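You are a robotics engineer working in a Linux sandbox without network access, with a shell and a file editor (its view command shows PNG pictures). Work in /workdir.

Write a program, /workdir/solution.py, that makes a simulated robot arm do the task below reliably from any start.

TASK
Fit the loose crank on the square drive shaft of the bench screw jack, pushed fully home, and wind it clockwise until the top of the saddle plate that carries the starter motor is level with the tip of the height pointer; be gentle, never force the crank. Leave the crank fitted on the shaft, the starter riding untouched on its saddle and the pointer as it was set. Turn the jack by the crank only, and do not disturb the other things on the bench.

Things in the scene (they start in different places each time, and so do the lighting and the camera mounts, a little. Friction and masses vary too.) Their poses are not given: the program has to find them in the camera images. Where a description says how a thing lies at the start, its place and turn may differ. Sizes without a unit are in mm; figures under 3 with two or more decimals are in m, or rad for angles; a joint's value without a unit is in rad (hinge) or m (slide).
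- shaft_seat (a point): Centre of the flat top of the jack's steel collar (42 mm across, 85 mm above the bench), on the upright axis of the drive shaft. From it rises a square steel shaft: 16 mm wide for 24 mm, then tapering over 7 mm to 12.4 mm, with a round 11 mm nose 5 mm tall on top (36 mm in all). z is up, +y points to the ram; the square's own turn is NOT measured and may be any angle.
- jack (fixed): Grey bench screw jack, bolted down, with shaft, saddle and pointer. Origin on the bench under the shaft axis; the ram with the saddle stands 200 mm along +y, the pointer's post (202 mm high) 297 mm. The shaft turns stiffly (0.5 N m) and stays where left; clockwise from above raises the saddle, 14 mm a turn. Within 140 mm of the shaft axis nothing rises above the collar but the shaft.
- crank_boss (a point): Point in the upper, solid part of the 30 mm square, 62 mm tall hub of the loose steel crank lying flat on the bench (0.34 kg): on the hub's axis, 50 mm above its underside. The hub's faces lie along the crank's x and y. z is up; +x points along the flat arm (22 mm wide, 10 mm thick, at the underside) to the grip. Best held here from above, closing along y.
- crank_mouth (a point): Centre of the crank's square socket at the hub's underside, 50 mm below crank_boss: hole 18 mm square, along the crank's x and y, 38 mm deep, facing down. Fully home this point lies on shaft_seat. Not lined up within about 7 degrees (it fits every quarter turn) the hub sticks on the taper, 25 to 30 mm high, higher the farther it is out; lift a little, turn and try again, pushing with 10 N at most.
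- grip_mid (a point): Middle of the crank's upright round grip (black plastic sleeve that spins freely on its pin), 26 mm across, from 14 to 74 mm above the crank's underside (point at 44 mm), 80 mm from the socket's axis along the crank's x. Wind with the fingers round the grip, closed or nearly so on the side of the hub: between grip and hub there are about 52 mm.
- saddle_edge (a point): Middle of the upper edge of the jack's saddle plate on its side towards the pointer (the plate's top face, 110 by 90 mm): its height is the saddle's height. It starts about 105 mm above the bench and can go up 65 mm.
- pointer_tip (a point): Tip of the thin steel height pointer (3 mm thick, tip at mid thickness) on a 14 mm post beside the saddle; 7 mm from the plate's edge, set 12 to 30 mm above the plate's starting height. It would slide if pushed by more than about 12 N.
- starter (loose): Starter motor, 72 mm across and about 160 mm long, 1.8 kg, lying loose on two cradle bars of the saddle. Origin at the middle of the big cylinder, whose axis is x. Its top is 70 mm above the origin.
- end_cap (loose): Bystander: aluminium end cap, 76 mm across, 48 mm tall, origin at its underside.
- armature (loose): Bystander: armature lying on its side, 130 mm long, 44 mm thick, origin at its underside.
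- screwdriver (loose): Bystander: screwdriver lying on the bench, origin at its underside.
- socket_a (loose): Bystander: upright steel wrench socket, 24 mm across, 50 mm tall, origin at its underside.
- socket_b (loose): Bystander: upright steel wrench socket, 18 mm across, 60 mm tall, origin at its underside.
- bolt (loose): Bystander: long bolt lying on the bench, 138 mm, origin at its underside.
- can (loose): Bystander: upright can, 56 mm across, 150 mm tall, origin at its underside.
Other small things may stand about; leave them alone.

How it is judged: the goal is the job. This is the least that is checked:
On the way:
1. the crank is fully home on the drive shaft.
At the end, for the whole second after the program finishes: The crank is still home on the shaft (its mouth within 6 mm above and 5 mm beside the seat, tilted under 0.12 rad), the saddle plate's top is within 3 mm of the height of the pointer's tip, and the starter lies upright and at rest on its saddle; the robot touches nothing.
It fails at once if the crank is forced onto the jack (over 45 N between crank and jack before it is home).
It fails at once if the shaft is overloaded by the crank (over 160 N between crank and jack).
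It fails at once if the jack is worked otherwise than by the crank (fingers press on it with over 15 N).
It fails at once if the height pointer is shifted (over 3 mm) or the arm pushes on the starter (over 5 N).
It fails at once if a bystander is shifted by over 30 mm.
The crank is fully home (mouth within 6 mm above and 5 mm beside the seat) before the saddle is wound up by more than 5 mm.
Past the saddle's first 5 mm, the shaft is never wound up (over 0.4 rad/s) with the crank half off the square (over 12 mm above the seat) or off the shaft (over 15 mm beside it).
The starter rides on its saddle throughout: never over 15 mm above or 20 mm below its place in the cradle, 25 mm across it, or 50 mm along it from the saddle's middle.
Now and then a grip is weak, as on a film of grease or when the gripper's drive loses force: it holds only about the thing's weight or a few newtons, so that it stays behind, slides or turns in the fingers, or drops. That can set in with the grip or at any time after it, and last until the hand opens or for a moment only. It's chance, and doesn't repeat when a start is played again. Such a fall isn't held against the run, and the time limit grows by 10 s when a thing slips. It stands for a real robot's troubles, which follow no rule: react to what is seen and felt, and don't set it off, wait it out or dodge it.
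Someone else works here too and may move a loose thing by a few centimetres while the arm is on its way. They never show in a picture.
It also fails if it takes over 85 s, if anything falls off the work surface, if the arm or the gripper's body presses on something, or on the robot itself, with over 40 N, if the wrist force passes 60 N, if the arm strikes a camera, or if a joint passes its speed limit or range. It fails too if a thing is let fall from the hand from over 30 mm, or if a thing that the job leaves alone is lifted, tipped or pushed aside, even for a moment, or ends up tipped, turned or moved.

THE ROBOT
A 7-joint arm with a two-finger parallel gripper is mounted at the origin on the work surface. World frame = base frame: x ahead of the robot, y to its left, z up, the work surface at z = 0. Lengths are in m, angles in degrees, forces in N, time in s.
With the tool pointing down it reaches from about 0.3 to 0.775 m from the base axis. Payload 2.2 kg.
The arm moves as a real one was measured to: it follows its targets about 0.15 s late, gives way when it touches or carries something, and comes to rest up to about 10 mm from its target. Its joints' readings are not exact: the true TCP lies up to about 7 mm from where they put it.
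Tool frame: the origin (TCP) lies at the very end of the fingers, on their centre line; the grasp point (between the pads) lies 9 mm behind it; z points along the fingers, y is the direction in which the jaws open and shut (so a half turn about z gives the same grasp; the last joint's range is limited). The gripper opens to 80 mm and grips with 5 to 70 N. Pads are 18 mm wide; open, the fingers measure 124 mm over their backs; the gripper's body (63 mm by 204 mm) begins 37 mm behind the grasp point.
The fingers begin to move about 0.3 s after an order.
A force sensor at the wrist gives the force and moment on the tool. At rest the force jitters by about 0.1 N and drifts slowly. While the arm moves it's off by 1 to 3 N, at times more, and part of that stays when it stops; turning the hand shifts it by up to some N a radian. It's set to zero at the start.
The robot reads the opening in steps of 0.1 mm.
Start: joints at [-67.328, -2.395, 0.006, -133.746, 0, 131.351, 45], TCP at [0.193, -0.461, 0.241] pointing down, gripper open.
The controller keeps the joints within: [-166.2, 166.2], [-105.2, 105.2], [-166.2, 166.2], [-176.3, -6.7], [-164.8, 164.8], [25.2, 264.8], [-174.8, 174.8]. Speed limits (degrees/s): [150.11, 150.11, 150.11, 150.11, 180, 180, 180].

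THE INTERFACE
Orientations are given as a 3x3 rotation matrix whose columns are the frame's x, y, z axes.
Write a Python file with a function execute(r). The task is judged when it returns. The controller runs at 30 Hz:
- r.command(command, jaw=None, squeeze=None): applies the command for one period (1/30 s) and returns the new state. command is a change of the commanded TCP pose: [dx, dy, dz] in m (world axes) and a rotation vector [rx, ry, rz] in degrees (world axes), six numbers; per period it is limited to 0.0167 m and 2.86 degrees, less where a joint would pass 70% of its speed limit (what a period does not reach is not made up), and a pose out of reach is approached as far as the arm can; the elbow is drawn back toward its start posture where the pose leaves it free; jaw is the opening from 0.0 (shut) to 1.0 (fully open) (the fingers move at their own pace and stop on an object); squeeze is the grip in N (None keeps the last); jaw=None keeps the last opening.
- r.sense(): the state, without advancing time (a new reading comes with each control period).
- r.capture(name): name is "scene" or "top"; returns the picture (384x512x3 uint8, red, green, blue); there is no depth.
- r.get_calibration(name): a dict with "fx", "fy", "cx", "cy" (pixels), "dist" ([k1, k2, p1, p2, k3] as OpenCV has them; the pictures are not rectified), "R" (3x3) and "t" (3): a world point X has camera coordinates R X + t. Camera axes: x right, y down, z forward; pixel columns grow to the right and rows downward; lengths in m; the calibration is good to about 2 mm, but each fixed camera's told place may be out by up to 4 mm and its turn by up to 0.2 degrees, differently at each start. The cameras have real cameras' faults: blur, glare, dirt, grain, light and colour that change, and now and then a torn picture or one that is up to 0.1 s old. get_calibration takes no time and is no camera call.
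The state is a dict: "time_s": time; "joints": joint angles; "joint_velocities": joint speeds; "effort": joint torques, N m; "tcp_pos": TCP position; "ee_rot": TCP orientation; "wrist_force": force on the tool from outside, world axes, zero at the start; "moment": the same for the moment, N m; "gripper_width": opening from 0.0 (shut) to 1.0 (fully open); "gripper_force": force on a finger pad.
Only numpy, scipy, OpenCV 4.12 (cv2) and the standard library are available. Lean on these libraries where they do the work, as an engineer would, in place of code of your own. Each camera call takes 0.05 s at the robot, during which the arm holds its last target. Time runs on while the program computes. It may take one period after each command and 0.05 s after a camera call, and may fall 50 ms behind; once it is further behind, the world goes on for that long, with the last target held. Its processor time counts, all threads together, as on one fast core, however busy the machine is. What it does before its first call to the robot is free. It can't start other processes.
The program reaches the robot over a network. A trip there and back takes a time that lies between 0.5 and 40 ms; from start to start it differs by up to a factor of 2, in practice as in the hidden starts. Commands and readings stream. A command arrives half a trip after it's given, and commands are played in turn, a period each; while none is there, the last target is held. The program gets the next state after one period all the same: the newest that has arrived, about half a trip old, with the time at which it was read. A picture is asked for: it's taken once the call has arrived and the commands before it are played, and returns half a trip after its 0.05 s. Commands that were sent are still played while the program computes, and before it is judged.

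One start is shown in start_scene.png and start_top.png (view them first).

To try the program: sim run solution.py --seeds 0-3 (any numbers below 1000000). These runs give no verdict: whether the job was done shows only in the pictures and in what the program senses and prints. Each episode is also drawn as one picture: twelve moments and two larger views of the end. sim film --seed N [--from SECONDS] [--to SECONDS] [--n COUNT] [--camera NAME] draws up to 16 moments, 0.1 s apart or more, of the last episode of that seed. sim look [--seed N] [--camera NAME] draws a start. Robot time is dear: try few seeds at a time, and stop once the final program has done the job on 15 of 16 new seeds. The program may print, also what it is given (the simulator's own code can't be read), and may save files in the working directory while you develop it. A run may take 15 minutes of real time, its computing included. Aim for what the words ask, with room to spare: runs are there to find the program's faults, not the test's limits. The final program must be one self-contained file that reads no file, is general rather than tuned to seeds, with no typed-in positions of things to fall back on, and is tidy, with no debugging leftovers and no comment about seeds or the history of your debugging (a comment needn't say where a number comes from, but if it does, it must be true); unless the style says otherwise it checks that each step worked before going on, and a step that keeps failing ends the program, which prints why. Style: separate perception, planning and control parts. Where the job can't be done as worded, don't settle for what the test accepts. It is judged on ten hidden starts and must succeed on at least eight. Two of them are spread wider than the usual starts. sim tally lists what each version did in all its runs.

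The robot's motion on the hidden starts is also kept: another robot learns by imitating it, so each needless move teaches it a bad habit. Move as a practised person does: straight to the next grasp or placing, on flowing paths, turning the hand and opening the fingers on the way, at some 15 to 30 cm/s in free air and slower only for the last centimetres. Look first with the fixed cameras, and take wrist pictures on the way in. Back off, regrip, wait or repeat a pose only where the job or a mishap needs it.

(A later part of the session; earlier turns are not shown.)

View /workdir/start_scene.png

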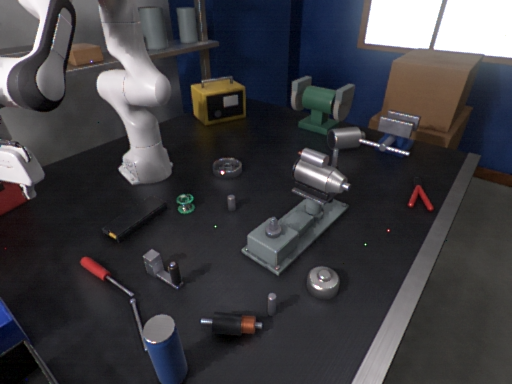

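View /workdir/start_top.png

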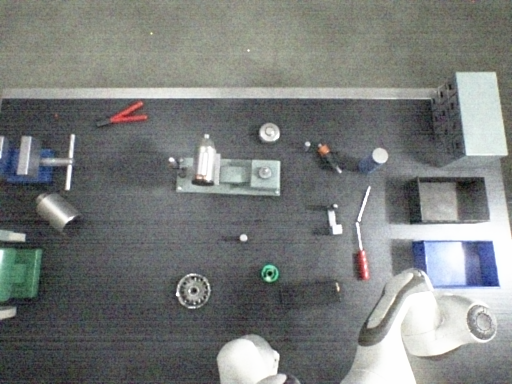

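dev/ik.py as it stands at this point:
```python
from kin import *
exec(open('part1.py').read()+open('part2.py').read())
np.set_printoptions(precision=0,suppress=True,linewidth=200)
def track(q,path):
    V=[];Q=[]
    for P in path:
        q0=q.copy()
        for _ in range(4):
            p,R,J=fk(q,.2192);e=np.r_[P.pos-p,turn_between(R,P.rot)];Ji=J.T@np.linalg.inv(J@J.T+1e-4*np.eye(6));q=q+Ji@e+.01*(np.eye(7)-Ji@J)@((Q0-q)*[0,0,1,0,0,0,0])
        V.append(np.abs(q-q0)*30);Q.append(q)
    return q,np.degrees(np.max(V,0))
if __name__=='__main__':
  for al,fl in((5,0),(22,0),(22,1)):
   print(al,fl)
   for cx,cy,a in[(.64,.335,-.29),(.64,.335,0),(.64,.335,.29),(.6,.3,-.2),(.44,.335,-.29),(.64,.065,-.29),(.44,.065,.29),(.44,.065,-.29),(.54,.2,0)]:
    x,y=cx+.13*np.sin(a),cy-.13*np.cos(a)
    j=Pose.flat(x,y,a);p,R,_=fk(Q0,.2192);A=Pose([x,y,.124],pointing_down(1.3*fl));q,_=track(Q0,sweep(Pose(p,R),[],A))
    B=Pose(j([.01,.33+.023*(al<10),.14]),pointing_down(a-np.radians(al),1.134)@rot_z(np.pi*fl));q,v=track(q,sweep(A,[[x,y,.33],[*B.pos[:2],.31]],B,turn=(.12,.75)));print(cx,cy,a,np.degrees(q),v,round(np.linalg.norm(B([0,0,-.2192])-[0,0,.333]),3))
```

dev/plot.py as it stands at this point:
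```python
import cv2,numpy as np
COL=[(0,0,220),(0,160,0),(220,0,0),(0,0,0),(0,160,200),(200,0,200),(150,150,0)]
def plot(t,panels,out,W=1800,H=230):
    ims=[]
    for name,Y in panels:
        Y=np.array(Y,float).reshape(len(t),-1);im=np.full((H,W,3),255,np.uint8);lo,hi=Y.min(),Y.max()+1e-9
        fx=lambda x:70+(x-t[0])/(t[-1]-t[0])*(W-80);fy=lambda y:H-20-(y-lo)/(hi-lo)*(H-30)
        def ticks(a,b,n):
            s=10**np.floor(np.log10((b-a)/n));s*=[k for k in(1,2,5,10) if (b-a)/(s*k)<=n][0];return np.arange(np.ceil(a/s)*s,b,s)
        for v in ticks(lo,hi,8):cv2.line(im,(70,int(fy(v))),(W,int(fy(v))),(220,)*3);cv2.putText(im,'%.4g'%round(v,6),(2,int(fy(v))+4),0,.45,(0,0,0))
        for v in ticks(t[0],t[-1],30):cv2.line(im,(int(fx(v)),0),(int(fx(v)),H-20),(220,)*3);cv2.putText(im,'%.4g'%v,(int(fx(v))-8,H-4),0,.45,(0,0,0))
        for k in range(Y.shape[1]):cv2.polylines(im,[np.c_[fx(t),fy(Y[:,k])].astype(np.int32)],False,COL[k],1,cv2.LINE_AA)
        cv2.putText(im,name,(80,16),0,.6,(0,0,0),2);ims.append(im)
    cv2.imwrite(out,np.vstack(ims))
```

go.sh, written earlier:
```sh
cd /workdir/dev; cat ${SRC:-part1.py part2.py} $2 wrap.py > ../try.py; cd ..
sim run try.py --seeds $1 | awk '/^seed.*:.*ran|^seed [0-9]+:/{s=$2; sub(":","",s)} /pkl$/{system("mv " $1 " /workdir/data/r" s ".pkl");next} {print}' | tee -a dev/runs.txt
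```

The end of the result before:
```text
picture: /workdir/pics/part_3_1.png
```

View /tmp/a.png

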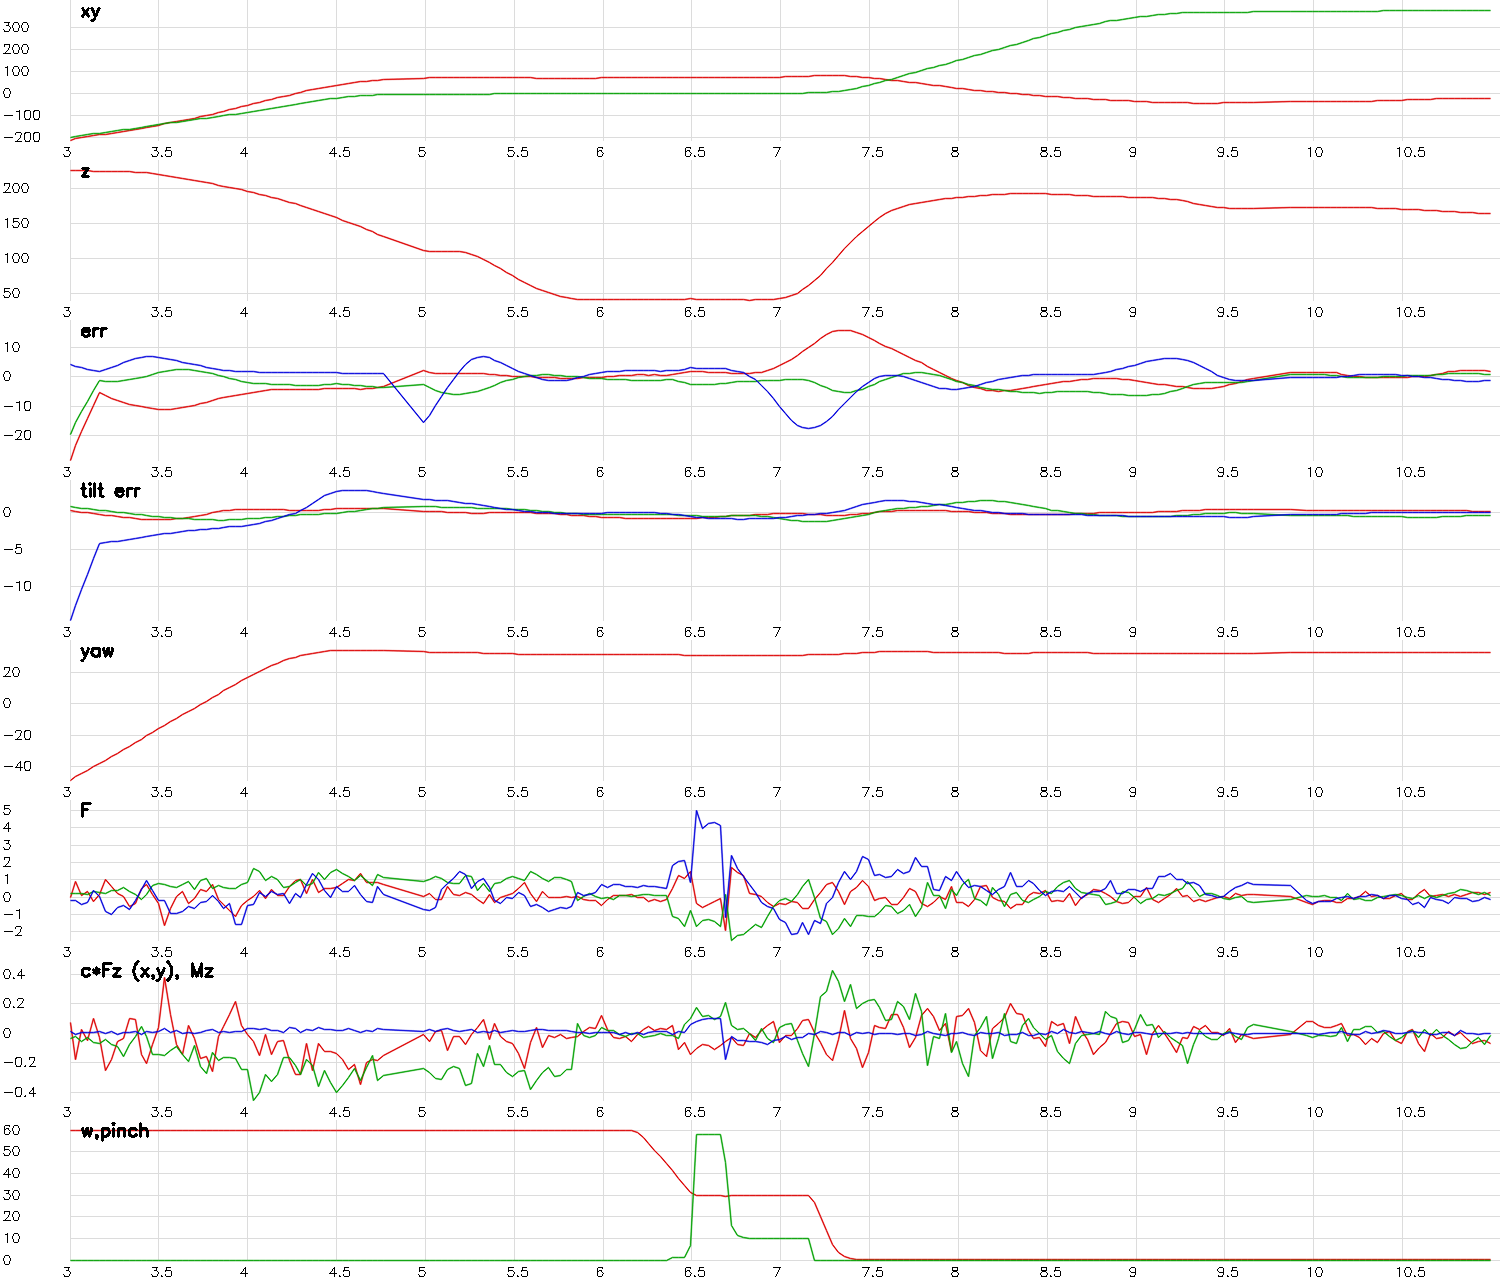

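```bash
cd /workdir/dev; cat > ik2.py <<'E'
from ik import *
for al in (0,10,25):
   print(al)
   for cx,cy,a in[(.64,.335,-.29),(.64,.335,0),(.64,.335,.29),(.44,.335,-.29),(.44,.335,.29),(.64,.065,-.29),(.64,.065,.29),(.44,.065,.29),(.44,.065,-.29),(.48,.12,0),(.54,.2,0)]:
    x,y=cx+.13*np.sin(a),cy-.13*np.cos(a)
    j=Pose.flat(x,y,a);p,R,_=fk(Q0,.2192);A=Pose([x,y,.124],pointing_down(1.3));q,_=track(Q0,sweep(Pose(p,R),[],A))
    B=Pose(j([.012,.27,.165]),pointing_down(a-np.radians(al),np.radians(73))@rot_z(-np.pi/2));q,v=track(q,sweep(A,[[x,y,.33],[*B.pos[:2],.33]],B,turn=(.12,.7)));print(cx,cy,a,np.degrees(q),v,round(np.linalg.norm(B([0,0,-.2192])-[0,0,.333]),3))
E
python3 ik2.py
```

```text
0
0.64 0.335 -0.29 [ 45.  55.  -3. -72. -93. 125.  79.] [29. 44. 17. 46. 99. 40. 92.] 0.727
0.64 0.335 0 [  44.   46.   -3.  -88. -112.  137.   92.] [ 36.  35.  30.  34. 140.  55. 129.] 0.657
0.64 0.335 0.29 [  44.   39.   -4.  -98. -138.  145.  109.] [ 82.  42.  93.  51. 275.  69. 274.] 0.591
0.44 0.335 -0.29 [  47.   36.   13. -107.  -96.  107.   95.] [37. 58. 29. 39. 99. 77. 95.] 0.61
0.44 0.335 0.29 [  41.   22.   17. -129. -129.  123.  107.] [ 52.  41.  53.  26. 198.  75. 182.] 0.475
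0.64 0.065 -0.29 [  18.   33.    5. -110. -125.  132.  102.] [ 26.  38.  17.  35. 214.  72. 212.] 0.563
0.64 0.065 0.29 [ -20.   54.   44. -129.    5.  247.  -82.] [431. 276. 536. 104. 495. 270. 582.] 0.447
0.44 0.065 0.29 [  42.   37.   -7. -160.   17.  267.  -36.] [ 99.  80.  76.  36.  68. 126.  52.] 0.275
0.44 0.065 -0.29 [ -62.  -84.  106. -153.   -5.  198.   56.] [ 89.  70. 129.  26.  38.  76.  71.] 0.401
0.48 0.12 0 [ -65.  -84.  108. -150.    4.  214.   44.] [129.  69. 152.  32.  63.  92.  63.] 0.398
0.54 0.2 0 [  25.   24.   15. -125. -130.  125.  106.] [ 51.  40.  48.  31. 231.  78. 222.] 0.494
10
0.64 0.335 -0.29 [ 47.  61.  -3. -62. -83. 115.  74.] [30. 49. 16. 54. 86. 44. 85.] 0.76
0.64 0.335 0 [  47.   49.   -3.  -84. -100.  129.   86.] [ 33.  35.  23.  32. 114.  48. 107.] 0.686
0.64 0.335 0.29 [  46.   40.   -4.  -97. -122.  139.  100.] [ 48.  42.  47.  48. 174.  64. 165.] 0.612
0.44 0.335 -0.29 [  50.   40.   11. -100.  -87.  100.   93.] [40. 62. 27. 46. 86. 78. 89.] 0.645
0.44 0.335 0.29 [  45.   24.   16. -126. -116.  118.  103.] [ 34.  41.  34.  24. 145.  73. 132.] 0.503
0.64 0.065 -0.29 [  21.   35.    4. -107. -112.  125.   97.] [ 29.  37.  13.  33. 161.  72. 167.] 0.591
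0.64 0.065 0.29 [  45.   45.  -22. -130.   19.  240.  -33.] [500.  47. 524.  55. 234. 109. 225.] 0.453
0.44 0.065 0.29 [  26.   38.   15. -156.   32.  269.  -46.] [ 40.  76.  65.  38.  65. 129.  33.] 0.29
0.44 0.065 -0.29 [ -60.  -79.  103. -148.  -19.  181.   68.] [ 72.  75. 107.  28.  33.  57.  84.] 0.433
0.48 0.12 0 [ -59.  -87.  102. -147.  -20.  198.   69.] [128. 100. 140.  31.  74.  81.  98.] 0.424
0.54 0.2 0 [  30.   26.   13. -122. -116.  120.  102.] [ 34.  39.  30.  29. 166.  78. 164.] 0.521
25
0.64 0.335 -0.29 [ 59.  90. -55. -23. -17. 102.  55.] [ 32.  88. 118. 131. 122.  51.  80.] 0.814
0.64 0.335 0 [ 50.  56.  -3. -72. -84. 115.  79.] [34. 41. 19. 41. 89. 48. 90.] 0.736
0.64 0.335 0.29 [  49.   43.   -3.  -93. -102.  128.   90.] [ 38.  40.  28.  44. 121.  55. 116.] 0.654
0.44 0.335 -0.29 [ 54.  48.   9. -85. -74.  89.  90.] [45. 67. 24. 61. 73. 76. 87.] 0.699
0.44 0.335 0.29 [  52.   28.   13. -119.  -99.  109.  100.] [ 35.  44.  25.  25. 106.  76. 104.] 0.553
0.64 0.065 -0.29 [ 26.  39.   4. -99. -95. 114.  91.] [ 33.  39.   9.  31. 117.  73. 132.] 0.64
0.64 0.065 0.29 [  23.   23.    2. -126. -136.  131.  112.] [ 49.  47.  60.  56. 305.  82. 302.] 0.478
0.44 0.065 0.29 [ -48.  -82.  111. -165.    6.  205.   50.] [ 78.  65. 133.  39.  59.  84.  58.] 0.327
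0.44 0.065 -0.29 [ -64.  -68.  105. -139.  -24.  157.   73.] [52. 50. 85. 34. 41. 44. 94.] 0.485
0.48 0.12 0 [ -62.  -66.  102. -138.  -49.  168.   90.] [ 85.  79. 103.  28.  95.  46. 134.] 0.473
0.54 0.2 0 [  36.   31.   11. -115.  -99.  110.   98.] [ 36.  42.  21.  26. 118.  81. 126.] 0.571
```

```bash
cd /workdir/dev; cat > ik3.py <<'E'
from ik import *
import pickle
def sim(q,path,k,mask,lam=1e-4):
    Q=[]
    for P in path:
        for it in range(2):
            p,R,J=fk(q,.2192);e=np.r_[P.pos-p,turn_between(R,P.rot)];Ji=J.T@np.linalg.inv(J@J.T+lam*np.eye(6));q=q+Ji@e+k/2*(np.eye(7)-Ji@J)@((Q0-q)*mask)
        Q.append(q)
    return np.degrees(Q)
if __name__=='__main__':
    D=[]
    L=pickle.load(open('../data/e1.log','rb'));D.append(([Pose(x['cp'],x['cR']) for x in L],np.array([x['joints'] for x in L])))
    for s in(0,1,2):
        L=pickle.load(open(f'../data/r{s}.pkl','rb'))['log'];n=next((i for i,x in enumerate(L) if x['joints'][6]>150),len(L));L=L[:n];D.append(([Pose(x['gp'],x['gR']) for x in L],np.array([x['joints'] for x in L])))
    for mask in([1]*7,[0,0,1,0,0,0,0],[0,1,1,1,1,1,0],[0,0,1,0,1,0,0],[0,1,1,1,0,0,0]):
        for k in(.005,.01,.02,.04,.08,.16):
            print(mask,k,[round(float(np.abs(sim(Q0,p,k,np.array(mask))[:-6,2]-q[6:,2]).max()),1) for p,q in D])
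E
python3 ik3.py
```

```text
[1, 1, 1, 1, 1, 1, 1] 0.005 [23.6, 41.9, 60.7, 21.8]
[1, 1, 1, 1, 1, 1, 1] 0.01 [21.3, 44.2, 60.7, 21.7]
[1, 1, 1, 1, 1, 1, 1] 0.02 [20.3, 47.3, 60.8, 21.4]
[1, 1, 1, 1, 1, 1, 1] 0.04 [20.2, 54.3, 61.0, 21.2]
[1, 1, 1, 1, 1, 1, 1] 0.08 [20.1, 61.5, 61.3, 21.2]
[1, 1, 1, 1, 1, 1, 1] 0.16 [20.1, 61.9, 61.5, 21.3]
[0, 0, 1, 0, 0, 0, 0] 0.005 [16.7, 15.5, 22.5, 13.6]
[0, 0, 1, 0, 0, 0, 0] 0.01 [9.2, 9.2, 11.5, 9.1]
[0, 0, 1, 0, 0, 0, 0] 0.02 [1.3, 2.7, 4.0, 3.8]
[0, 0, 1, 0, 0, 0, 0] 0.04 [6.8, 4.6, 6.9, 2.8]
[0, 0, 1, 0, 0, 0, 0] 0.08 [13.9, 9.2, 11.3, 6.9]
[0, 0, 1, 0, 0, 0, 0] 0.16 [19.1, 12.1, 16.6, 10.6]
[0, 1, 1, 1, 1, 1, 0] 0.005 [16.3, 14.3, 18.4, 10.4]
[0, 1, 1, 1, 1, 1, 0] 0.01 [8.9, 7.7, 8.3, 5.1]
[0, 1, 1, 1, 1, 1, 0] 0.02 [1.3, 1.2, 2.0, 2.0]
[0, 1, 1, 1, 1, 1, 0] 0.04 [7.1, 5.2, 6.1, 4.5]
[0, 1, 1, 1, 1, 1, 0] 0.08 [14.1, 9.4, 10.1, 8.1]
[0, 1, 1, 1, 1, 1, 0] 0.16 [19.1, 12.1, 13.4, 11.5]
[0, 0, 1, 0, 1, 0, 0] 0.005 [16.4, 14.4, 19.4, 11.2]
[0, 0, 1, 0, 1, 0, 0] 0.01 [9.0, 7.8, 9.1, 6.0]
[0, 0, 1, 0, 1, 0, 0] 0.02 [1.3, 1.3, 2.3, 2.4]
[0, 0, 1, 0, 1, 0, 0] 0.04 [7.0, 5.2, 5.9, 4.2]
[0, 0, 1, 0, 1, 0, 0] 0.08 [14.1, 9.4, 10.1, 7.7]
[0, 0, 1, 0, 1, 0, 0] 0.16 [19.1, 12.1, 12.9, 11.2]
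[0, 1, 1, 1, 0, 0, 0] 0.005 [16.5, 15.2, 20.8, 12.4]
[0, 1, 1, 1, 0, 0, 0] 0.01 [9.1, 8.8, 10.1, 7.5]
[0, 1, 1, 1, 0, 0, 0] 0.02 [1.2, 2.3, 2.6, 2.5]
[0, 1, 1, 1, 0, 0, 0] 0.04 [6.9, 4.8, 7.0, 3.3]
[0, 1, 1, 1, 0, 0, 0] 0.08 [14.0, 9.3, 11.3, 7.4]
[0, 1, 1, 1, 0, 0, 0] 0.16 [19.1, 12.2, 16.6, 11.0]
```

```bash
cd /workdir/dev; cat > ik4.py <<'E'
from ik3 import *
M=np.array([0,0,1,0,0,0,0])
for name,lean,roll in(('upright',70,-np.pi/2),('level',52,np.pi)):
   print(name)
   for cx,cy,a in[(.64,.335,-.29),(.66,.36,0),(.64,.335,.29),(.44,.335,-.29),(.44,.335,.29),(.64,.065,-.29),(.64,.065,.29),(.44,.065,.29),(.41,.03,.4),(.44,.065,-.29),(.48,.12,0),(.54,.2,0)]:
    x,y=cx+.13*np.sin(a),cy-.13*np.cos(a)
    j=Pose.flat(x,y,a);p,R,_=fk(Q0,.2192);A=Pose([x,y,.124],pointing_down(.6));A2=Pose(A.pos,pointing_down(1.4));q=np.radians(sim(Q0,sweep(Pose(p,R),[],A)+[A]*60+sweep(A,[],A2)+[A2]*50,.024,M)[-1])
    post=j(POST_TOP);r=np.hypot(*post[:2]);rel=np.radians(np.interp(r,[.5,.65,.8],[100,75,58]));ap=np.arctan2(post[1],post[0])-rel
    if name=='level':ap=min(ap,a-np.radians(25))
    f=Pose(post,rot_z(ap));R=pointing_down(ap,np.radians(lean))@rot_z(roll)
    B=Pose(f([.016,0,.055] if name=='upright' else [.005,.04,.017]),R);C=B.shifted(-.08*UP);G=Pose(j([0,.08,.127]),pointing_down(a+np.pi/2))
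    P1=sweep(A2,[[x,y,.33],[*B.pos[:2],.33]],B,turn=(.12,.85))+[B]*60+[*sweep(B,[],C,.03)];P2=sweep(C,[[*B.pos[:2],.35],[*G.pos[:2],.33]],G,turn=(.2,.8))
    Q=sim(q,P1+P2,.024,M);print(cx,cy,a,'alpha',round(np.degrees(a-ap)),Q[len(P1)-1],'v',np.abs(np.diff(Q,axis=0)).max(0)*30,'q3',np.abs(Q[:,2]).max().round(),Q[-1,2].round())
E
python3 ik4.py
```

```text
upright
0.64 0.335 -0.29 alpha 6 [ 45.  63.  -1. -57. -81. 120.  69.] v [35. 50. 24. 56. 87. 35. 90.] q3 18.0 12.0
0.66 0.36 0 alpha 19 [ 49.  62.  -2. -58. -81. 120.  69.] v [40. 46. 25. 47. 84. 38. 89.] q3 20.0 13.0
0.64 0.335 0.29 alpha 38 [ 51.  48.  -1. -82. -85. 117.  81.] v [ 41.  41.  22.  36.  93.  48. 104.] q3 16.0 11.0
0.44 0.335 -0.29 alpha 8 [ 57.  39.   3. -96. -81. 108.  88.] v [35. 57. 32. 49. 90. 72. 96.] q3 28.0 -4.0
0.44 0.335 0.29 alpha 43 [  65.   34.    3. -105.  -75.  101.   93.] v [ 38.  57.  25.  38.  84.  78. 102.] q3 26.0 -9.0
0.64 0.065 -0.29 alpha 32 [ 30.  42.   1. -91. -83. 111.  85.] v [ 35.  48.   7.  40. 100.  69. 124.] q3 8.0 4.0
0.64 0.065 0.29 alpha 74 [  36.   34.    0. -105.  -74.  103.   93.] v [ 33.  46.  17.  38.  88.  74. 117.] q3 9.0 1.0
0.44 0.065 0.29 alpha 87 [  43.   21.    8. -125.  -56.   89.  108.] v [ 56. 103.  75.  43.  62. 111. 103.] q3 69.0 -34.0
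0.41 0.03 0.4 alpha 95 [ -50.  -55.  104. -141.   -8.  118.   75.] v [47. 49. 74. 31. 42. 66. 92.] q3 104.0 -9.0
0.44 0.065 -0.29 alpha 52 [ -67.  -95.   99. -117.   28.  116.   41.] v [107.  62. 132.  56.  77.  69.  96.] q3 106.0 69.0
0.48 0.12 0 alpha 59 [  44.   30.    5. -111.  -65.   93.   99.] v [ 50.  78.  43.  50.  66. 113. 107.] q3 46.0 -19.0
0.54 0.2 0 alpha 40 [  47.   36.    2. -102.  -78.  104.   91.] v [ 37.  55.  21.  39.  91.  81. 114.] q3 22.0 -5.0
level
0.64 0.335 -0.29 alpha 25 [ 68.  77. -47. -51.  -3. 116. -43.] v [2340. 2156. 1047. 5633.  471. 2573.  431.] q3 81.0 -11.0
0.66 0.36 0 alpha 25 [ 67.  78. -48. -46.  -5. 126. -50.] v [ 903.  893.  310. 2252.  226. 1018.  261.] q3 50.0 -16.0
0.64 0.335 0.29 alpha 38 [ 50.  55.  -0. -69. -64. 124. -26.] v [26. 27. 10. 25. 51. 28. 18.] q3 9.0 5.0
0.44 0.335 -0.29 alpha 25 [ 57.  53.   1. -70. -54. 104. -13.] v [26. 45. 14. 55. 48. 51. 29.] q3 14.0 -2.0
0.44 0.335 0.29 alpha 43 [ 63.  38.   2. -97. -62. 115.  -6.] v [25. 32. 12. 29. 53. 35. 19.] q3 17.0 -5.0
0.64 0.065 -0.29 alpha 32 [ 28.  48.   0. -80. -64. 121. -18.] v [28. 32.  6. 30. 55. 30. 17.] q3 9.0 1.0
0.64 0.065 0.29 alpha 74 [ 33.  38.   1. -97. -61. 116.  -7.] v [34. 26.  4. 11. 68. 26. 47.] q3 9.0 0.0
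0.44 0.065 0.29 alpha 87 [  41.   21.    4. -123.  -50.  107.   12.] v [27. 43. 37. 22. 46. 37. 58.] q3 31.0 -18.0
0.41 0.03 0.4 alpha 95 [  40.   14.    5. -135.  -50.  109.   16.] v [20. 45. 46. 14. 42. 39. 66.] q3 37.0 -26.0
0.44 0.065 -0.29 alpha 52 [  35.   30.    3. -109.  -54.  107.    5.] v [30. 49. 33. 39. 55. 44. 36.] q3 30.0 -13.0
0.48 0.12 0 alpha 59 [  42.   32.    3. -106.  -56.  109.    2.] v [29. 39. 24. 31. 54. 37. 28.] q3 24.0 -10.0
0.54 0.2 0 alpha 40 [ 45.  40.   1. -94. -63. 117.  -9.] v [27. 32. 10. 27. 53. 33. 18.] q3 15.0 -3.0
```

```bash
cd /workdir/dev; cat > xmap.py <<'E'

class Prober:
    def __init__(s,r):
        s.job=Job(r);s.job.survey();s.arm=s.job.arm;s.jack=s.job.jack;s.finger=np.array([.009,-.04,0]);print('saddle seen',s.job.saddle)
    def setup(s,al,lean):
        s.frame=Pose(s.jack(POST_TOP),rot_z(s.jack.yaw-np.radians(al)));s.rot=pointing_down(s.frame.yaw,np.radians(lean))@rot_z(np.pi)
    def at(s,*p):return Pose(s.frame(np.array(p)*MM)-s.rot@s.finger,s.rot)
    def tip(s):return (s.arm.pose(s.finger)-s.frame.pos)@s.frame.rot/MM
    def push(s,d,dist,thr=2.):
        arm=s.arm;d=s.frame.rot@d
        for i in range(int(dist*3)):
            arm.step(arm.goal.shifted(d*MM/3))
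            if i==3:arm.tare(3)
            if i>3 and -arm.side_force()@d>thr:return True
        return False
    def go(s,*p,via=(),v=.08):s.arm.follow(sweep(s.arm.goal,[s.at(*x).pos for x in via],s.at(*p),v));s.arm.settle(1.2*MM,.7)
    def touch(s,name,a,l,z,dist):
        t=s.tip();s.go(a,l,z,via=[(t[0],t[1],max(z,t[2])+6),(a,l,max(z,t[2])+6)]);ok=s.push(-UP,dist,1.6);t=s.tip();print(name,ok,t.round(1),round(202+t[2]-getattr(s,'top',t[2]),1),s.arm.time);return t
    def start(s,al,lean):
        s.setup(al,lean);arm=s.arm;A=Pose([.52,0,.28],pointing_down(1.4));arm.follow(sweep(arm.goal,[],A,turn=(0,1)))
        arm.follow(sweep(A,[s.at(0,4,90).pos],s.at(0,4,20)));arm.settle()
    def locate(s):
        s.top=s.touch('post',2,4,12,25)[2];z=s.top
        s.go(10,-20,z-8,via=[(2,4,z+10),(10,-20,z+10)]);s.push([0,1,0],30,1.2);l=s.tip()[1]+7;print('lateral',l)
        s.jack=s.jack.shifted(s.frame.rot[:,1]*l*MM);s.frame=Pose(s.jack(POST_TOP),s.frame.rot);s.go(4,-11,z-8)
E
cat xmap.py > x1.py; cat >> x1.py <<'E'
def execute(r):
    p=Prober(r);p.jack=p.jack.shifted([.003,-.003,0]);p.start(30,55);p.locate();z=p.top
    for a,l in[(0,-8.5),(0,-11),(0,-13),(0,-15),(-6,-9),(-11,-9),(6,-9),(11,-9),(13,-19)]:p.touch('inner',a,l,z-55,24)
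    p.go(0,-11,z+8)
    for a,l in[(-7,4),(10,4)]:p.touch('top',a,l,z+5,12)
    for a,l in[(0,17),(0,19),(0,22),(-9,27)]:
        if l==17:p.go(0,22,z-10,via=[(0,4,z+15),(0,22,z+15)]);p.push([0,-1,0],20,1.);print('outer face',p.tip());p.go(0,21,z-15)
        p.touch('outer',a,l,z-55,22)
    p.go(-10,25,60)
E
bash go.sh 0 x1.py
```

```text
seed 0: ran (58.92 s, 0.78 s of it while the program computed)
  peaks (forces smoothed over 0.04 s; joint_speed as a share of its limit): {'wrist_N': 20.24, 'joint_speed': 0.35}
  printed:
    [[0.43, 0.65], [0.18, 0.52], [0.15, 0.47], [0.18, 0.46], [0.11, 0.46]]
    saddle seen 0.10755562130254502
    post True [1.8 2.3 4.6] 202.0 9.975
    lateral 1.3607656177725769
    inner True [  0.   -7.6 -56.7] 140.7 15.9083
    inner True [ -1.1 -15.3 -58.3] 139.1 18.3417
    inner True [ -0.5 -15.9 -69.2] 128.1 21.8417
    inner True [  1.6  -8.3 -51.6] 145.8 23.375
    inner True [ -7.2 -11.6 -58.5] 138.9 25.9083
    inner True [-10.9 -13.1 -64.5] 132.9 29.0083
    inner True [  4.5 -11.8 -57.8] 139.6 31.675
    inner True [ 10.9 -12.  -62.5] 134.9 34.575
    inner True [ 12.  -19.4 -63.4] 134.0 37.675
    top True [-6.5  3.7  3.4] 200.8 41.4417
    top False [9.8 2.1 3.3] 200.7 44.0083
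    outer face [ 0.99693754 20.53416716 -8.52956887]
    outer True [ -1.1  19.8 -53.1] 144.3 49.2083
    outer True [  0.4  19.8 -52.2] 145.2 50.8083
    outer True [  4.1  20.6 -49.4] 148.0 52.3083
    outer True [ -8.4  27.3 -60.4] 137.0 55.0417
seed 0 drawn, picture: /workdir/pics/film_35_0.png
1 run
```

```bash
cd /workdir/dev; cat > pg.py <<'E'
from plot import *;import pickle,sys
L=pickle.load(open(f'/workdir/data/r{sys.argv[1]}.pkl','rb'))['log'];a,b=map(float,sys.argv[2:4]);L=[x for x in L if a<=x['time_s']<=b]
if len(sys.argv)>5:
    m=max(x['gR'][2,2] for x in L);L=[x for x in L if x['gR'][2,2]>m-1e-3]
g=lambda k:np.array([x[k] for x in L]);t=g('time_s');R=g('ee_rot');z=g('gR')[len(t)//2][:,2]*[1,1,0];z/=np.linalg.norm(z);B=np.array([z,np.cross([0,0,1],z),[0,0,1]]).T
f=np.array([.009,-.04,0]);P=(g('tcp_pos')+R@f)@B*1e3;G=(g('gp')+g('gR')@f)@B*1e3;o=np.median(P,0)*[1,1,0];P-=o;G-=o
S=np.cross(g('moment')-g('zero')[:,3:],R[:,:,2])/.23@B;F=(g('wrist_force')-g('zero')[:,:3])@B
plot(t,[('a',np.c_[P[:,0],G[:,0]]),('l',np.c_[P[:,1],G[:,1]]),('z',np.c_[P[:,2],G[:,2]]),('side',np.clip(S,-5,5)),('F',F),('pinch',g('gripper_force'))],sys.argv[4],W=1800,H=220)
E
python3 pg.py 0 8 58 /tmp/a.png
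```

View /tmp/a.png

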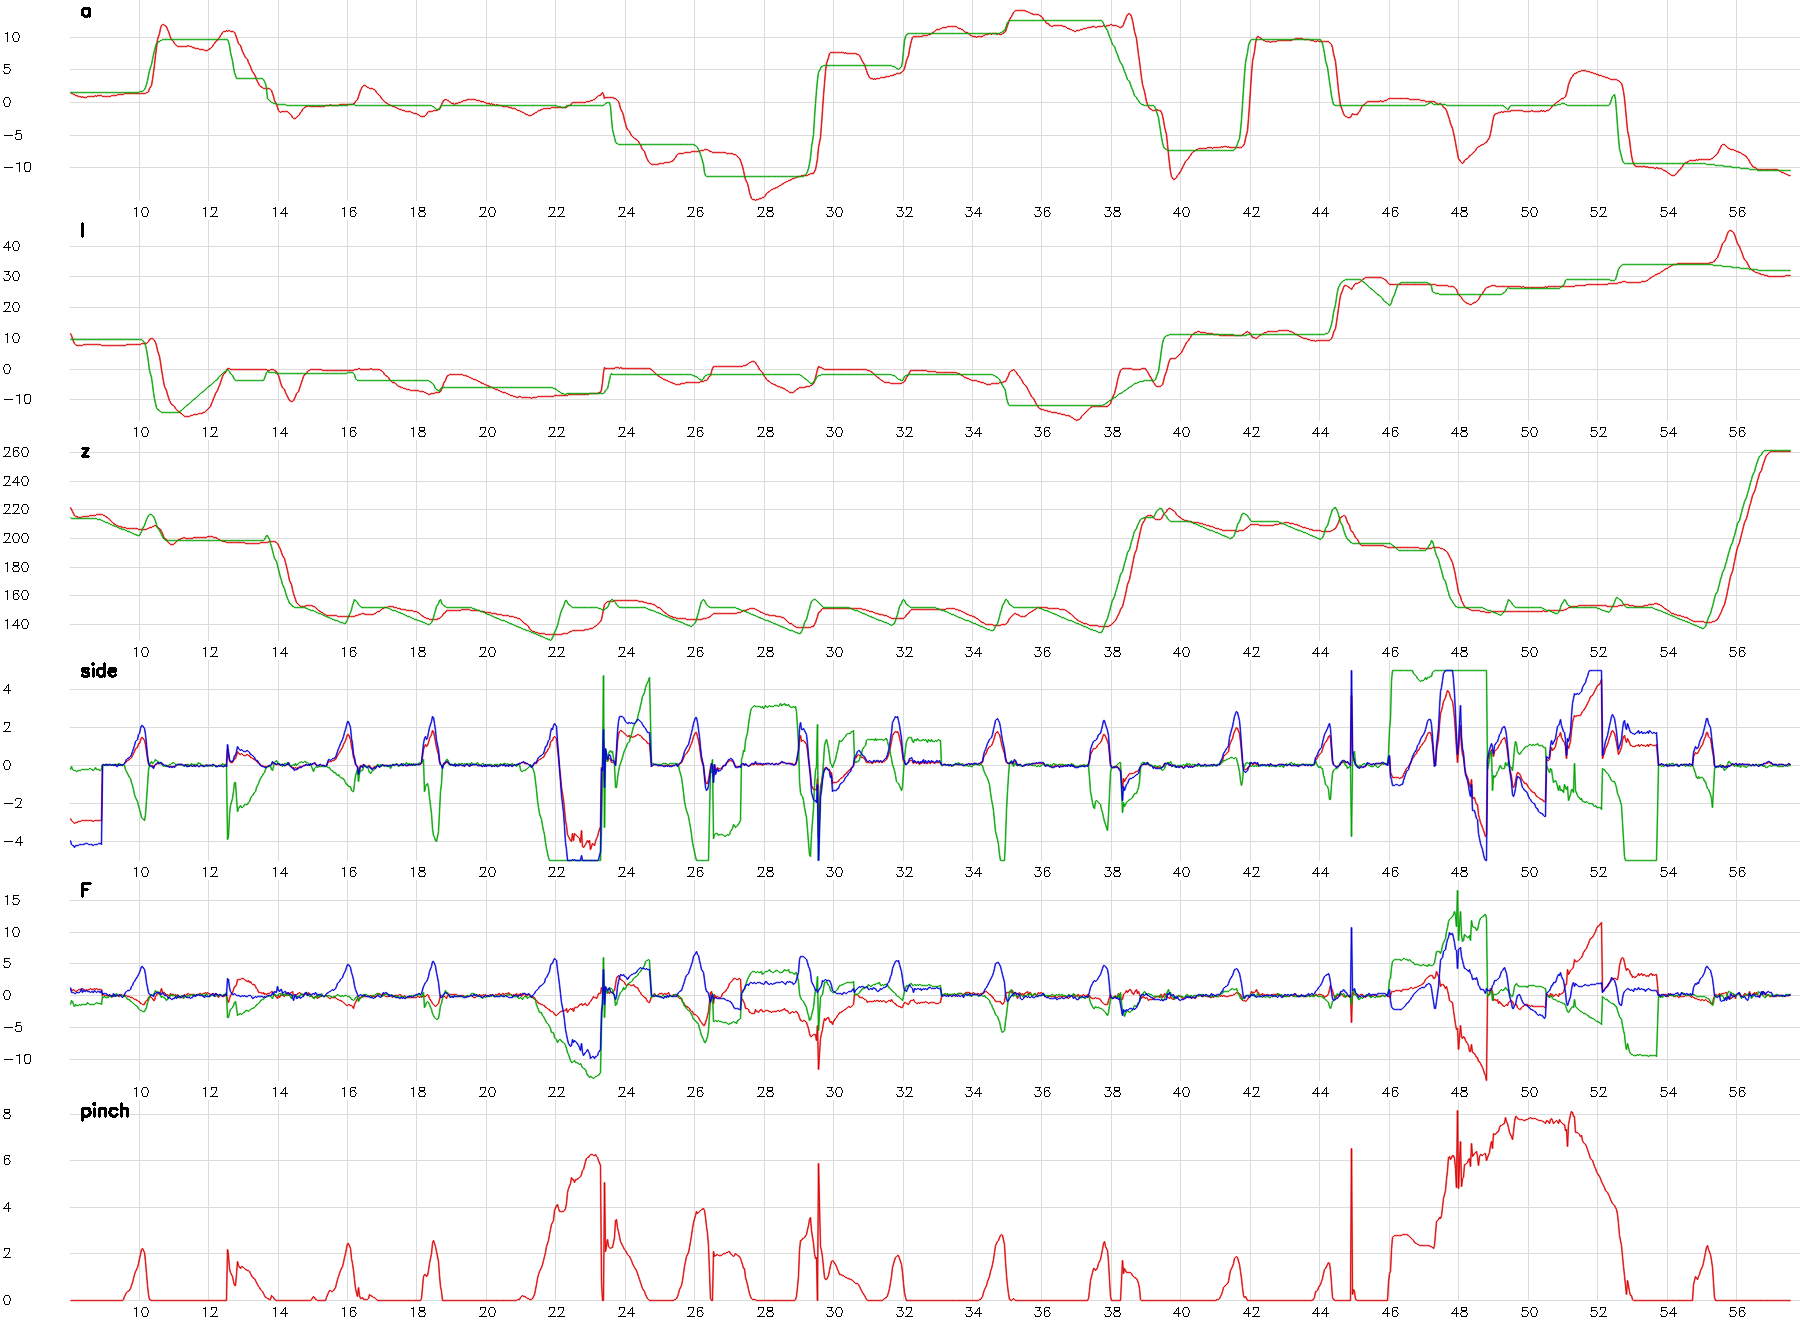

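```bash
cd /workdir/dev; cat > ident.py <<'E'
from ik3 import *
from scipy.signal import savgol_filter as sg
np.set_printoptions(precision=2)
M3=np.array([0,0,1,0,0,0,0]);D=[]
for f in['e1.log','r0.pkl','r2.pkl','r3.pkl']:
    L=pickle.load(open('../data/'+f,'rb'));L=L if f=='e1.log' else L['log']
    if f in('r2.pkl','r3.pkl'):L=L[:75]
    P=[Pose(x['cp'],x['cR']) if 'cp' in x else Pose(x['gp']+x['trim'][:3],turned(x['trim'][3:])@x['gR']) for x in L]
    q=np.radians([x['joints'] for x in L]);p0,R0,_=fk(Q0,.2192);p1,R1,_=fk(q[0],.2192);P=[Pose(x.pos+p0-p1,x.rot@R1.T@R0) for x in P]
    ok=np.array([x['gripper_force']<.01 and not(f=='e1.log' and 15.7<x['time_s']<18.6) for x in L])
    D.append((np.radians(sim(Q0,P,.022,M3)),q,np.convolve(~ok,np.ones(9),'same')==0))
for dl in(0,.5,1,1.5,2,3):
    A=[];JJ=[]
    for qt,q,ok in D:
        v=sg(q,5,2,1,1/30,axis=0);a=sg(q,7,2,2,1/30,axis=0);n=np.arange(len(q));e=np.array([np.interp(n-dl,n,x) for x in qt.T]).T-q
        for i in np.flatnonzero(ok):
            J=fk(q[i],.107)[2];T=J[:3].T@J[:3];Rr=J[3:].T@J[3:]
            row=np.c_[T@e[i],Rr@e[i],np.diag(e[i]),-T@v[i],-Rr@v[i],-np.diag(v[i]),-np.diag(np.sign(v[i])),-T@a[i],-np.diag(a[i])]
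            m=np.abs(v[i])>.012;A.append(row[m]);JJ+=list(np.flatnonzero(m))
    A=np.vstack(A);JJ=np.array(JJ)
    for kx in(400,750):
        x0=np.r_[kx,15,40,30,50,25,35,25,10];x=np.linalg.lstsq(A[:,9:],-A[:,:9]@x0)[0];r=A@np.r_[x0,x];print(dl,kx,x,np.array([r[JJ==j].std() for j in range(7)]))
E
python3 ident.py
```

```text
0 400 [79.15  3.91 12.31  0.29  7.25  0.64  7.7   9.75  1.49 -3.57  1.9  -2.76  1.87 -0.02 -0.02  0.38  3.04  1.89  1.82  4.01  0.69  0.68  0.4   0.38] [5.37 3.98 7.83 3.48 3.05 2.17 0.23]
0 750 [130.39   4.06  13.43  -2.47   8.39  -1.13   7.51  10.09   1.34  -3.52   3.07  -2.81   2.98   0.02  -0.08   0.39   8.4    1.88   2.26   3.82   0.74   0.66   0.42   0.38] [5.59 7.31 8.23 6.06 2.97 2.32 0.26]
0.5 400 [72.87  3.66 11.74 -0.09  6.41  0.34  7.15  9.35  1.36 -3.58  1.9  -2.76  1.87 -0.02 -0.02  0.38  2.56  1.68  1.68  3.78  0.6   0.56  0.33  0.31] [5.35 3.97 7.83 3.47 3.04 2.17 0.21]
0.5 750 [118.84   3.8   12.84  -2.84   7.48  -1.39   6.97   9.68   1.21  -3.55   3.07  -2.81   2.98   0.02  -0.08   0.39   7.46   1.6    2.1    3.54   0.62   0.53   0.36   0.31] [5.56 7.3  8.23 6.04 2.97 2.32 0.23]
1 400 [66.59  3.41 11.17 -0.46  5.58  0.05  6.6   8.95  1.22 -3.59  1.9  -2.75  1.87 -0.01 -0.02  0.38  2.08  1.46  1.55  3.56  0.5   0.43  0.27  0.24] [5.33 3.96 7.83 3.47 3.04 2.17 0.18]
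1 750 [107.28   3.54  12.25  -3.21   6.56  -1.64   6.43   9.26   1.08  -3.57   3.07  -2.81   2.97   0.02  -0.08   0.4    6.52   1.31   1.93   3.26   0.5    0.41   0.3    0.24] [5.53 7.29 8.23 6.03 2.96 2.32 0.21]
1.5 400 [60.16  3.15 10.58 -0.85  4.78 -0.27  6.04  8.54  1.08 -3.6   1.89 -2.75  1.86 -0.01 -0.02  0.39  1.65  1.29  1.43  3.39  0.41  0.32  0.21  0.18] [5.32 3.95 7.83 3.46 3.05 2.17 0.17]
1.5 750 [95.46  3.28 11.63 -3.59  5.72 -1.94  5.88  8.84  0.95 -3.58  3.07 -2.81  2.97  0.02 -0.08  0.4   5.67  1.09  1.79  3.06  0.39  0.3   0.25  0.18] [5.51 7.28 8.23 6.02 2.96 2.32 0.2 ]
2 400 [53.74  2.89  9.99 -1.24  3.98 -0.6   5.48  8.13  0.94 -3.6   1.89 -2.74  1.86 -0.01 -0.02  0.39  1.22  1.12  1.31  3.22  0.32  0.21  0.16  0.12] [5.31 3.95 7.84 3.45 3.05 2.17 0.16]
2 750 [83.64  3.02 11.   -3.96  4.88 -2.24  5.33  8.42  0.81 -3.59  3.07 -2.82  2.96  0.03 -0.07  0.4   4.81  0.86  1.64  2.86  0.27  0.19  0.19  0.12] [5.49 7.27 8.23 6.01 2.96 2.31 0.19]
3 400 [40.67  2.37  8.75 -2.03  2.48 -1.3   4.33  7.3   0.64 -3.6   1.88 -2.74  1.85 -0.   -0.01  0.39  0.52  0.86  1.1   2.98  0.15  0.03  0.06  0.01] [5.29 3.94 7.83 3.44 3.05 2.17 0.16]
3 750 [59.55  2.49  9.68 -4.72  3.36 -2.92  4.19  7.57  0.52 -3.59  3.06 -2.83  2.95  0.03 -0.07  0.4   3.4   0.54  1.39  2.61  0.07  0.01  0.09  0.01] [5.47 7.26 8.23 6.   2.96 2.31 0.18]
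```

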